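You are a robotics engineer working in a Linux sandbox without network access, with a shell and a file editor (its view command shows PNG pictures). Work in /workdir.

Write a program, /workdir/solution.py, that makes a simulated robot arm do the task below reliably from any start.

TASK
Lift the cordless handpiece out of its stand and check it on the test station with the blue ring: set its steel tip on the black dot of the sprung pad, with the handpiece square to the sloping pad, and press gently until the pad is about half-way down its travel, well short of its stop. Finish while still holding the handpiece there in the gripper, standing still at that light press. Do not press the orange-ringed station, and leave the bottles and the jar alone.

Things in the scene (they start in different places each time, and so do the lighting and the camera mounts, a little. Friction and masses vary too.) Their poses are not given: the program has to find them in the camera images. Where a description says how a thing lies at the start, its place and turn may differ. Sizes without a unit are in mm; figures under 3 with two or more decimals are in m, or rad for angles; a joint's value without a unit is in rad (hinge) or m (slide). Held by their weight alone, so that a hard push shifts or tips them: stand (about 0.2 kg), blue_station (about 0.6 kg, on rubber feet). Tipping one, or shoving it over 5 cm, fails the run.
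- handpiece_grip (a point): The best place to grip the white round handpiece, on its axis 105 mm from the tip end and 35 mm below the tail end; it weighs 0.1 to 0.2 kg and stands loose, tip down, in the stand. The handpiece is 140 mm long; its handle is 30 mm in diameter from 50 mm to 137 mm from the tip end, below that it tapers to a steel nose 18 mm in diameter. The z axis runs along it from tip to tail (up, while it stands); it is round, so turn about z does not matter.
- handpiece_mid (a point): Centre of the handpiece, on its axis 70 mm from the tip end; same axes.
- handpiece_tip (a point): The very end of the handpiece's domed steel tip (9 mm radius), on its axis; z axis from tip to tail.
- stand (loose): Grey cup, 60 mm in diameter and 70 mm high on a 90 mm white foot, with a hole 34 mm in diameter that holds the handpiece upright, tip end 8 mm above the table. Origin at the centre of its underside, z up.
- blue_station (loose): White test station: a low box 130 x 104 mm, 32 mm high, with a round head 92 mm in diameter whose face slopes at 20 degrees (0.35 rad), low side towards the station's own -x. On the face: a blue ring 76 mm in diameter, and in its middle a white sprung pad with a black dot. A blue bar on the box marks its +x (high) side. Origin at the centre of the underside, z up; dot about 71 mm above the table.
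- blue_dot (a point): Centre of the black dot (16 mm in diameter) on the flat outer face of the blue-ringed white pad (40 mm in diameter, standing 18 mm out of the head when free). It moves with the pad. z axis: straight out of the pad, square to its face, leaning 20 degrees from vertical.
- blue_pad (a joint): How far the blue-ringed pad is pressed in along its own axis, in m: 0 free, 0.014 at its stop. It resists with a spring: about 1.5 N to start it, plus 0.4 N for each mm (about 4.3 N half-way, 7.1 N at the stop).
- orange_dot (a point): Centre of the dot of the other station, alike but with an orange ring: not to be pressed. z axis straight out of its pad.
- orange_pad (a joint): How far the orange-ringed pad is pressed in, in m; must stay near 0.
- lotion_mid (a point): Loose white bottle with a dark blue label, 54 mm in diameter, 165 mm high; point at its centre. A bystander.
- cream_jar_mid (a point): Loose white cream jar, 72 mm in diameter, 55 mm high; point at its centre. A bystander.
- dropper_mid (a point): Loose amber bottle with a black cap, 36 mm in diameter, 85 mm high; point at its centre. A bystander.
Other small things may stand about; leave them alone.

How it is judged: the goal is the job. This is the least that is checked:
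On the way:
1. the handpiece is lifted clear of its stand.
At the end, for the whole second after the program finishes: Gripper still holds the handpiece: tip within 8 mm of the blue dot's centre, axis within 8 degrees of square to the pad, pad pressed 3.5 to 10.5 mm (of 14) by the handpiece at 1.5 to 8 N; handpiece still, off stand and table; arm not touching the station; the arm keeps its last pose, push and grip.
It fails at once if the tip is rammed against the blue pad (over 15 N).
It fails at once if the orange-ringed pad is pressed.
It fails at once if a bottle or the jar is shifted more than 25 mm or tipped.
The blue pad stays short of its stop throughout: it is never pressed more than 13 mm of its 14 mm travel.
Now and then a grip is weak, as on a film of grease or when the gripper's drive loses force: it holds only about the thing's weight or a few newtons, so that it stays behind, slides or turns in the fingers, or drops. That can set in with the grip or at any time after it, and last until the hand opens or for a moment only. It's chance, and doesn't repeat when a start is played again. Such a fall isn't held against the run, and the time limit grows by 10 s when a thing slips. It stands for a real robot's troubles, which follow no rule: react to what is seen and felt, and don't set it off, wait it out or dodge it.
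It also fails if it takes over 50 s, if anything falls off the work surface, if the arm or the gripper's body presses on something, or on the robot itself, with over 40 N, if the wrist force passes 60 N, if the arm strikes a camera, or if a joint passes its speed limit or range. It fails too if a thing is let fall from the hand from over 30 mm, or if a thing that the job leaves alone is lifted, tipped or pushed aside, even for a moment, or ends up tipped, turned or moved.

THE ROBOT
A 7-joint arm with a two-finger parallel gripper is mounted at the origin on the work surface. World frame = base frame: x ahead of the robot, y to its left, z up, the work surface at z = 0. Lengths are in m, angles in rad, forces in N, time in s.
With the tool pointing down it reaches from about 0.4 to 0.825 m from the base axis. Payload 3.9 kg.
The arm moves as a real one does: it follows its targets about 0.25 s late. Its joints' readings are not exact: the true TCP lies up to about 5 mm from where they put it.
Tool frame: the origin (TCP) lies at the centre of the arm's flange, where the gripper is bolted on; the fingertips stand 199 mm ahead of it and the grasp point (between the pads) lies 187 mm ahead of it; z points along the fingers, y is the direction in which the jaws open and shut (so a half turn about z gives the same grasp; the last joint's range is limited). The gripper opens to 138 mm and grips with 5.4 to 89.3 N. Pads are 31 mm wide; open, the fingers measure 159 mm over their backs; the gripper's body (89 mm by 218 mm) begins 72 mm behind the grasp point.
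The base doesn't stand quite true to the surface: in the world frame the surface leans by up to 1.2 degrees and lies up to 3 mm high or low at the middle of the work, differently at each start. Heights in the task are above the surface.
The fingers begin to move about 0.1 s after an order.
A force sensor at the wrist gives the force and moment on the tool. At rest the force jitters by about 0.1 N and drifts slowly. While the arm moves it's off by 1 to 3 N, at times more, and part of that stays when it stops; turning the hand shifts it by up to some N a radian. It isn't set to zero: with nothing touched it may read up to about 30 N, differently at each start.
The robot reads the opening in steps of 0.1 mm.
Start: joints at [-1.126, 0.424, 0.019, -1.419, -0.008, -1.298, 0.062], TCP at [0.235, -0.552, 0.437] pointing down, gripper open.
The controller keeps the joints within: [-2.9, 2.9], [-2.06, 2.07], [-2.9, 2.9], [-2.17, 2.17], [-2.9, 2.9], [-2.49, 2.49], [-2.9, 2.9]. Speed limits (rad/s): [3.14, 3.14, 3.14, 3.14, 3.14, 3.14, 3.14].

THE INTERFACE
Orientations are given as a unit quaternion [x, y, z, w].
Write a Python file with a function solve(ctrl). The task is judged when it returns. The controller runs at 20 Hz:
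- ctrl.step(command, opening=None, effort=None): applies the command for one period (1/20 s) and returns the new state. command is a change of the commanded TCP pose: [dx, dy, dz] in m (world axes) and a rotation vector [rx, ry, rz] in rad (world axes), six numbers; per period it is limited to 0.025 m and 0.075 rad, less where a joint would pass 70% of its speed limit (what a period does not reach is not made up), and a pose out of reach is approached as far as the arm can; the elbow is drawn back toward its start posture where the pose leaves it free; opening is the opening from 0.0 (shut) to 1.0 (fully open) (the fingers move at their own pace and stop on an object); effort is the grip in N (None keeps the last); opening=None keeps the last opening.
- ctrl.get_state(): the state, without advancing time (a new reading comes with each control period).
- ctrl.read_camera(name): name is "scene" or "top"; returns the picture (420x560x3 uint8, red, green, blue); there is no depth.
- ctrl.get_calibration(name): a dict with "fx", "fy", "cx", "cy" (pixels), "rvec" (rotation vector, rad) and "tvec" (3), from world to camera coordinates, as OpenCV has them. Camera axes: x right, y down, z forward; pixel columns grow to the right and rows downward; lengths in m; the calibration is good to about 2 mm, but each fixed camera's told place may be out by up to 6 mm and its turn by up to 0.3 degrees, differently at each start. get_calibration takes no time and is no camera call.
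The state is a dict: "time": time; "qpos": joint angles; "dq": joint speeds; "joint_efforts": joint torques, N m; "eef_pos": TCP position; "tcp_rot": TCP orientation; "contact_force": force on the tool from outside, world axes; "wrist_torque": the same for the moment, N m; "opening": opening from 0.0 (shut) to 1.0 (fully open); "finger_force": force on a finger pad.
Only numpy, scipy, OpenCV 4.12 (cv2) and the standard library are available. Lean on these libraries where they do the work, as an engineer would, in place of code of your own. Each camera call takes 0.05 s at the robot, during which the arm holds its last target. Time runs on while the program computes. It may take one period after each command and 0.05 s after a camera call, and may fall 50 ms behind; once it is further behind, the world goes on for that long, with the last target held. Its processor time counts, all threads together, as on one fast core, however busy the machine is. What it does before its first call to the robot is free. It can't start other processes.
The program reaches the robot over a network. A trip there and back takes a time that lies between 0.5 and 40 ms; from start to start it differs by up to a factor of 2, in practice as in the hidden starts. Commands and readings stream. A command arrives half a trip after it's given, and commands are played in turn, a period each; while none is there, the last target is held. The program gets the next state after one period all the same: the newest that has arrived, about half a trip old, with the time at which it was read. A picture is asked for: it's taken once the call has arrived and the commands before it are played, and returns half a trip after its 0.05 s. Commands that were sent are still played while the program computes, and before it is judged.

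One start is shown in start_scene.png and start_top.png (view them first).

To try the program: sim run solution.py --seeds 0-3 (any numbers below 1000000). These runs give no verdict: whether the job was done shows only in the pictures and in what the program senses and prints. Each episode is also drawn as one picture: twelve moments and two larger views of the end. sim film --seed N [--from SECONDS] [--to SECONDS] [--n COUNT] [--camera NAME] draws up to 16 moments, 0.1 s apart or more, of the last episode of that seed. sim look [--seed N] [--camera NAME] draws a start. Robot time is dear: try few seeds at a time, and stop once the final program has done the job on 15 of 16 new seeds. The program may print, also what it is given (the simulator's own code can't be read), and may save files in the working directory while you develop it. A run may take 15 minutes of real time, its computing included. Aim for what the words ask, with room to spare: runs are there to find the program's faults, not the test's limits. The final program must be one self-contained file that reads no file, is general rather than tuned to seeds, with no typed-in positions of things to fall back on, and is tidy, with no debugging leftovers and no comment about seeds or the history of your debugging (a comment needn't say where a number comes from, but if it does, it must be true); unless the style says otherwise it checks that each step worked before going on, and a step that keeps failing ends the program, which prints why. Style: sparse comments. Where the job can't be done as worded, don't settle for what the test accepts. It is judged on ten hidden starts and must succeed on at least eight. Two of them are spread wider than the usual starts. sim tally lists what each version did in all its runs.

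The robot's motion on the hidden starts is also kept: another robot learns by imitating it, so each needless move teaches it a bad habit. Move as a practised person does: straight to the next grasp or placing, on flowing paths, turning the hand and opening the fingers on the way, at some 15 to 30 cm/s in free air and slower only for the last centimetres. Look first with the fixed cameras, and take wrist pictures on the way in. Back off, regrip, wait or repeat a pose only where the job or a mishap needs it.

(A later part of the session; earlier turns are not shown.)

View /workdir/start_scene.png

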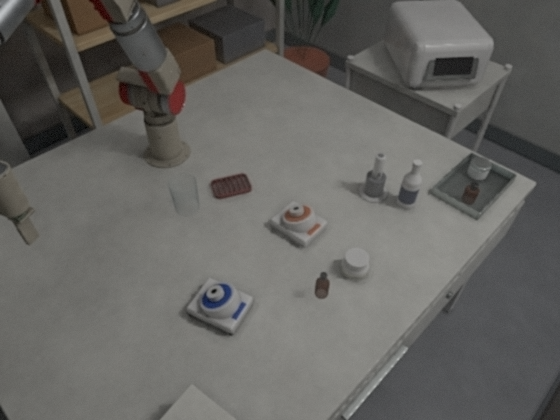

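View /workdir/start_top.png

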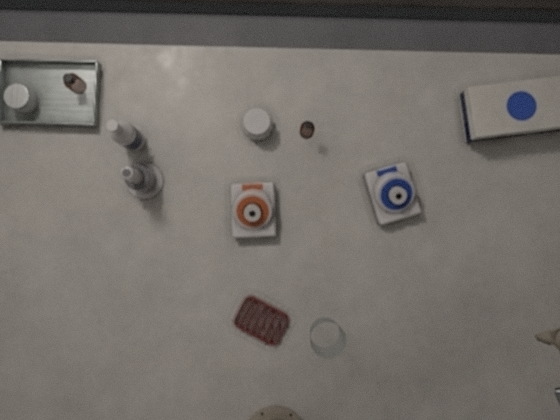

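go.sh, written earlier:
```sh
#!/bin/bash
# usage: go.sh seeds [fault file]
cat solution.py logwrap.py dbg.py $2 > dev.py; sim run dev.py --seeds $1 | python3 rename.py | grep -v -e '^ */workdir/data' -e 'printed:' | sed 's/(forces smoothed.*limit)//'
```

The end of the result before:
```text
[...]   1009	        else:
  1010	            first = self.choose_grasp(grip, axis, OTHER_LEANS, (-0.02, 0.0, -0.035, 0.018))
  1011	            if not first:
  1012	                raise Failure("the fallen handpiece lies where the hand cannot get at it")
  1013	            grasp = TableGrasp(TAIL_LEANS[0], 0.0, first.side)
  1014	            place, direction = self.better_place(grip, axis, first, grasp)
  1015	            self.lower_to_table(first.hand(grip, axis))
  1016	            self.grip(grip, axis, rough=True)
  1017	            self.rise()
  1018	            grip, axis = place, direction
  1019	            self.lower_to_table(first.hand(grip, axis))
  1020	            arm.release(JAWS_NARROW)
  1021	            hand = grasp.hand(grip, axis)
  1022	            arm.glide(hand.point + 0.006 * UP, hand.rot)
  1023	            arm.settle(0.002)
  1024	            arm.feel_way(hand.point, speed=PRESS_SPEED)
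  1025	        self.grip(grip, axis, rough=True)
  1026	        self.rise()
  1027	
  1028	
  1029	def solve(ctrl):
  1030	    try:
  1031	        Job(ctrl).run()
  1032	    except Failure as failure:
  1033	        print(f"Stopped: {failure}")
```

View /workdir/pics/film_112_32.png

View /workdir/pics/film_112_6.png

```bash
cd /workdir && cat go.sh logwrap.py dbg.py f4.py; cat t7b.py; ls
```

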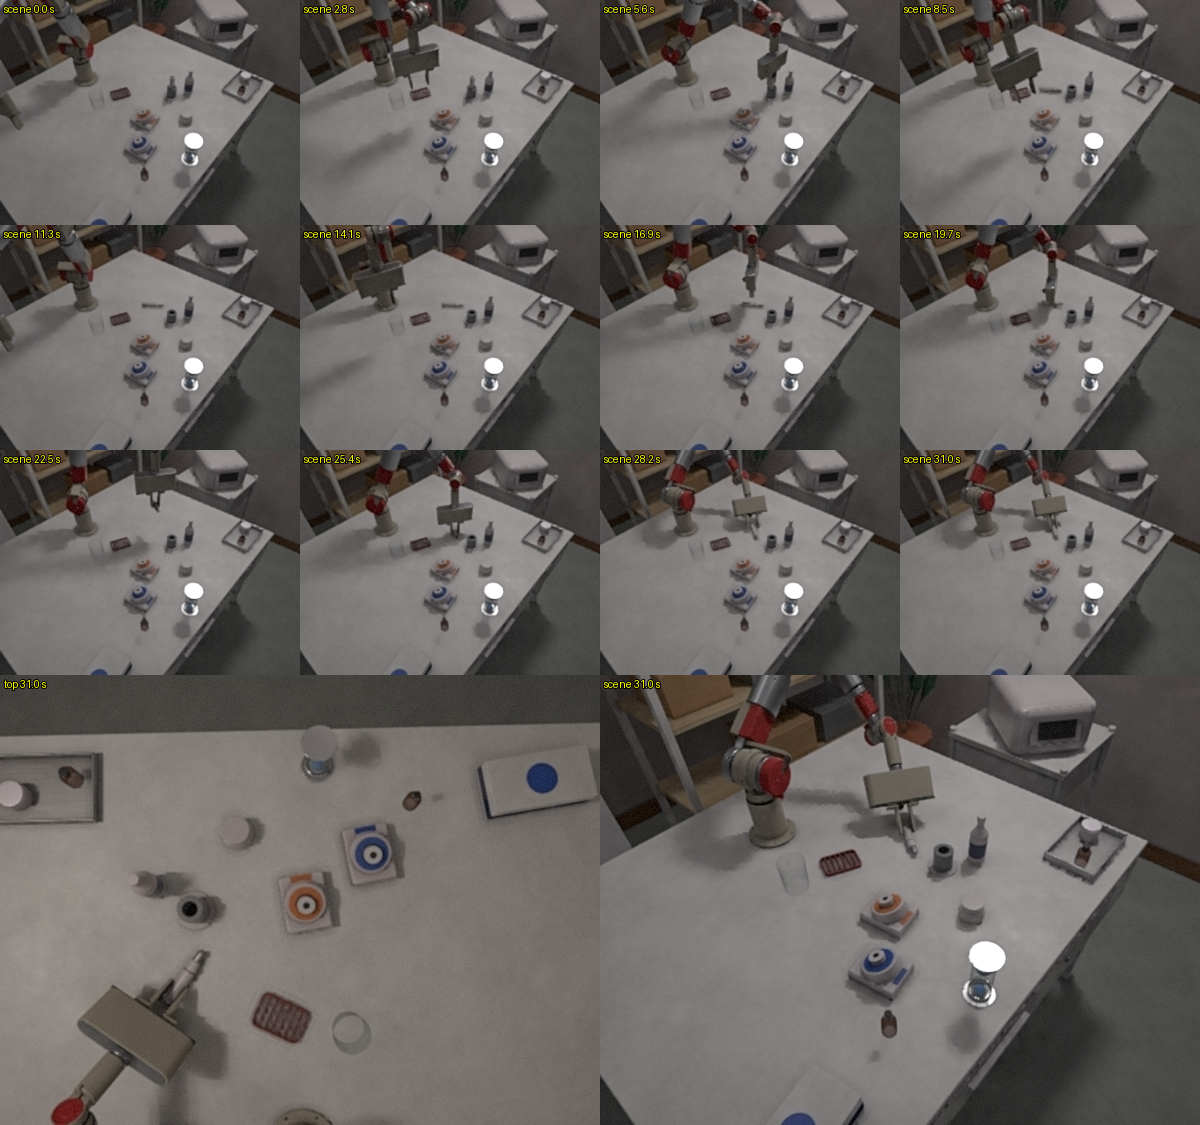

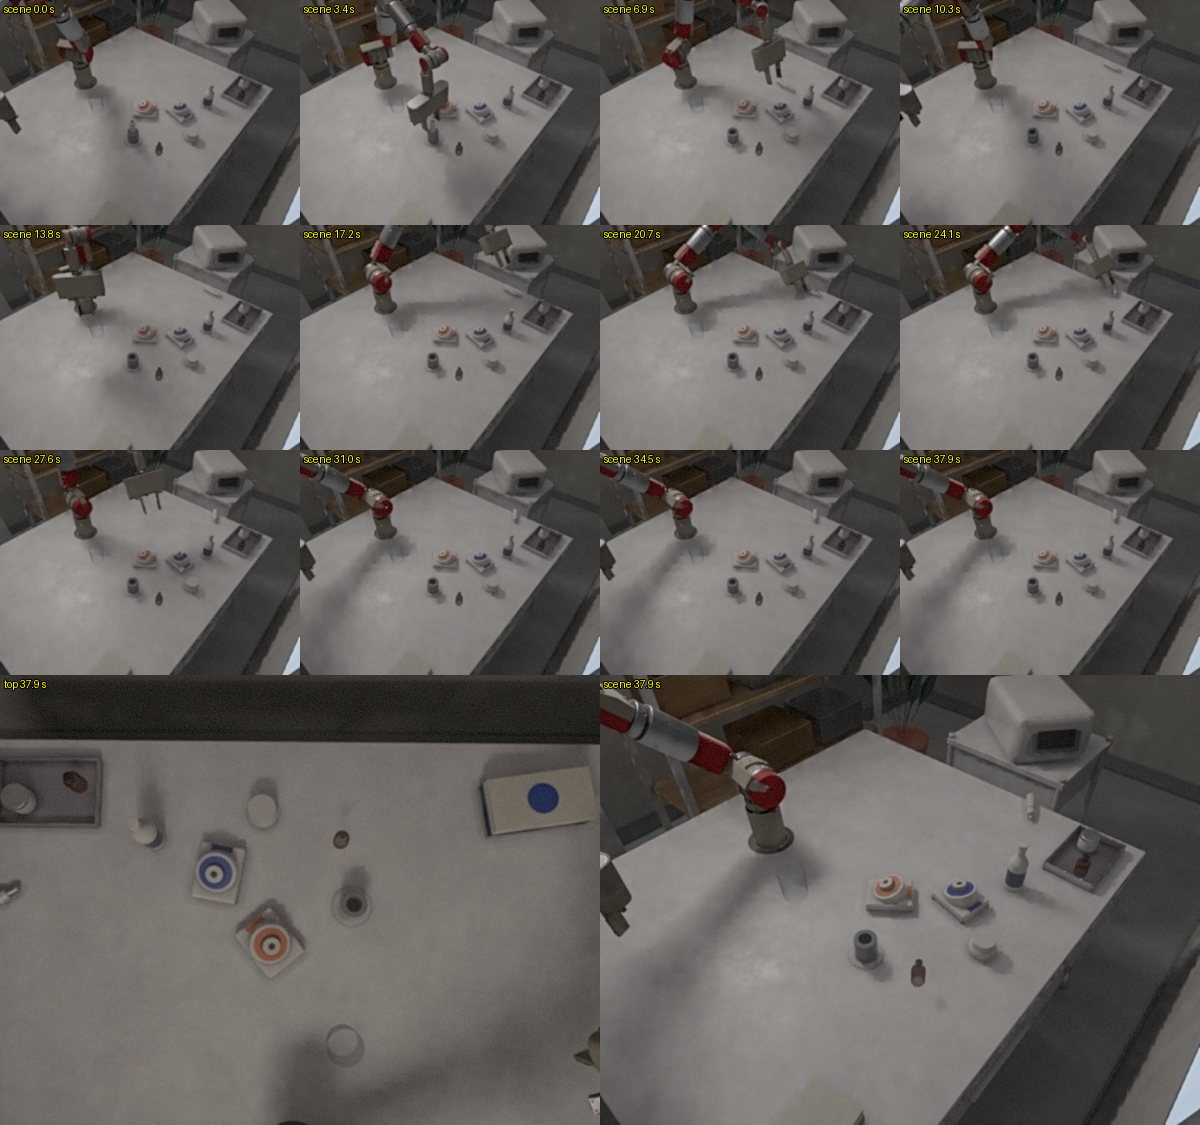

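```text
#!/bin/bash
# usage: go.sh seeds [fault file]
cat solution.py logwrap.py dbg.py $2 > dev.py; sim run dev.py --seeds $1 | python3 rename.py | grep -v -e '^ */workdir/data' -e 'printed:' | sed 's/(forces smoothed.*limit)//'

import pickle as _p, time as _t, traceback as _tb
_solve = solve
class _Log:
    def __init__(s, c): s.c=c; s.states=[]; s.cmds=[]; s.pics=[]; s.cal={}
    def step(s, command, opening=None, effort=None):
        st=s.c.step(command, opening=opening, effort=effort); s.states.append(st); s.cmds.append((np.array(command),opening,effort)); return st
    def get_state(s): return s.c.get_state()
    def read_camera(s, n):
        a=s.c.get_state(); im=s.c.read_camera(n); s.pics.append((n,im,a,s.c.get_state())); return im
    def get_calibration(s, n): s.cal[n]=s.c.get_calibration(n); return s.cal[n]
NOTES=[]
def solve(ctrl):
    L=_Log(ctrl)
    try: _solve(L)
    except Exception: _tb.print_exc(file=__import__('sys').stdout)
    print('end time %.2f'%ctrl.get_state()['time'])
    for _ in range(20):
        L.step(np.zeros(6))
    L.read_camera('scene'); L.read_camera('top')
    fn='/workdir/data/run_%d.pkl'%_t.time_ns()
    _p.dump(dict(states=L.states,cmds=L.cmds,pics=L.pics,cal=L.cal,notes=NOTES),open(fn,'wb')); print(fn)

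np.set_printoptions(precision=1, suppress=True, linewidth=200)
def _wrap(cls, name, after):
    f = getattr(cls, name)
    def g(self, *a, **k):
        r = f(self, *a, **k); after(self, r, a, k); return r
    setattr(cls, name, g)
def _v(h): return h.values * [1e3, 1e3, 1e3, 1e3, 57.3]
def _init(j, r, a, k):
    print('tail', j.tail * 1e3, 'dot', j.dot * 1e3, 'yaw %.0f' % np.degrees(np.arctan2(-j.normal[1], -j.normal[0])))
    NOTES.append(dict(tail=j.tail, dot=j.dot, n=j.normal, cams={n: (c.centre, c.R) for n, c in j.cameras.items()}))
_wrap(Job, '__init__', _init)
_wrap(Sighting, '__init__', lambda s, r, a, k: print('   sighting misfit %.2f' % s.misfit, 'sigma*10', s.sigma * 10, end=' '))
_wrap(Hold, 'learn', lambda h, r, a, k: (print('   hold', _v(h), len(h.clues), r), NOTES.append(dict(hold=h.values.copy()))))
_wrap(Job, 'meet_pad', lambda j, r, a, k: print('   t %.1f touch' % j.arm.state['time'], None if r is None else round(j.depth(r[0]) * 1e3, 1), end=' '))
_wrap(Job, 'grip', lambda j, r, a, k: print('   t %.1f grip gap %.1f ff %.1f' % (j.arm.state['time'], j.arm.gap * 1e3, j.arm.state['finger_force'])))
_wrap(Job, 'rot_at_stand', lambda j, r, a, k: print('   slant %.0f yaw %.0f' % (np.degrees(np.arccos(-r.apply(UP)[2])), np.degrees(heading(r.apply([1,0,0]))))))
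_wrap(Job, 'better_place', lambda j, r, a, k: print('   relay', a[0] * 1e3, a[1] * 10, a[2:], '->', r[0] * 1e3, r[1] * 10))
_wrap(Job, 'lower_to_table', lambda j, r, a, k: print('   t %.1f at table' % j.arm.state['time'], j.arm.hand.point * 1e3, a[0].point * 1e3, j.arm.state['qpos']))
_wrap(Arm, 'feel_way', lambda j, r, a, k: print('   feel_way', r))

# dev only: emulates a poor grip by overriding the opening; FAULT=(delay after first grip, ticks, gap in m)
_step0=_Log.step
def _step(s,command,opening=None,effort=None):
    st=s.states[-1] if s.states else None
    f=s.__dict__.setdefault('f',dict(t0=None,n=0,done=False))
    if f['t0'] is None and st is not None and st['finger_force']>20: f['t0']=st['time']; f['F']=FAULT(int(abs(s.cal['top']['tvec'][0])*1e6)); print('   fault',f['F'])
    on=False
    if f['t0'] is not None and not f['done'] and st['time']>=f['t0']+f['F'][0]:
        if f['n']>=f['F'][1] or (opening or 0)>.3: f['done']=True
        else: f['n']+=1; opening=f['F'][2]/.138; on=True
    r=dict(_step0(s,command,opening,effort))
    if f['t0'] is not None and f['F'][3] and 0.025<r['opening']*.138<.035: r['finger_force']=45.
    return r
_Log.step=_step
FAULT=lambda h:(1.15+(h%6)*.1,6,.034,False)
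exec(open('t7.py').read().split('ims=[]')[0])
ims=[]
for f in sorted(glob.glob('data/drop*.pkl')):
    F=Fake(pickle.load(open(f,'rb')));F.k=0;j=Job(F);F.k=-1 if '19' not in f else -2
    P=[[p[1] for p in F.d['pics'] if p[0]==n] for n in ('top','scene')]
    V=j.look() if '19' not in f else [View(j.cameras['top'],P[0][2]),View(j.cameras['scene'],P[1][4])]
    print(f,end=' ');r=find_lying(V,j.backdrops,j.table+.015,j.vacated);print('\n  ',r)
    if r:
        g=j.choose_grasp(*r,TAIL_LEANS,(0,.012,-.012));o=g or j.choose_grasp(*r,OTHER_LEANS,(-0.02, 0.0, -0.035, 0.018));print('  ',o)
        if o and not g:
            t=time.process_time();print('  ',j.better_place(*r,o,TableGrasp(.8,0,o.side)),time.process_time()-t)
    for v,(c,m) in zip(V,[(0,j.room.from_above>0),(0,(j.room.from_above>0)&(j.room.opaque==0))]):
        im=np.clip(V[0].picture[...,::-1]*1.4,0,255).astype(np.uint8);im[m,2]=255;ims.append(im[80:390,90:470])
cv2.imwrite('pics/z.png',np.vstack([np.hstack(ims[i:i+4]) for i in range(0,20,4)]))
bias.py
capture.py
data
dbg.py
dev.py
dz.py
endz.py
explore.py
explore_body.py
f1.py
f2.py
f3.py
f4.py
f5.py
f_base.py
f_drop.py
go.sh
jl.py
logwrap.py
mont.py
pics
pl.py
plot.py
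proto.py
rename.py
sil.py
solution.py
start_scene.png
start_top.png
t1.py
t10.py
t11.py
t12.py
t2.py
t3.py
t4.py
t5.py
t6.py
t7.py
t7b.py
t8.py
t9.py
vis.py
zoom.py
zoom2.py
zr.py
zt.py
```

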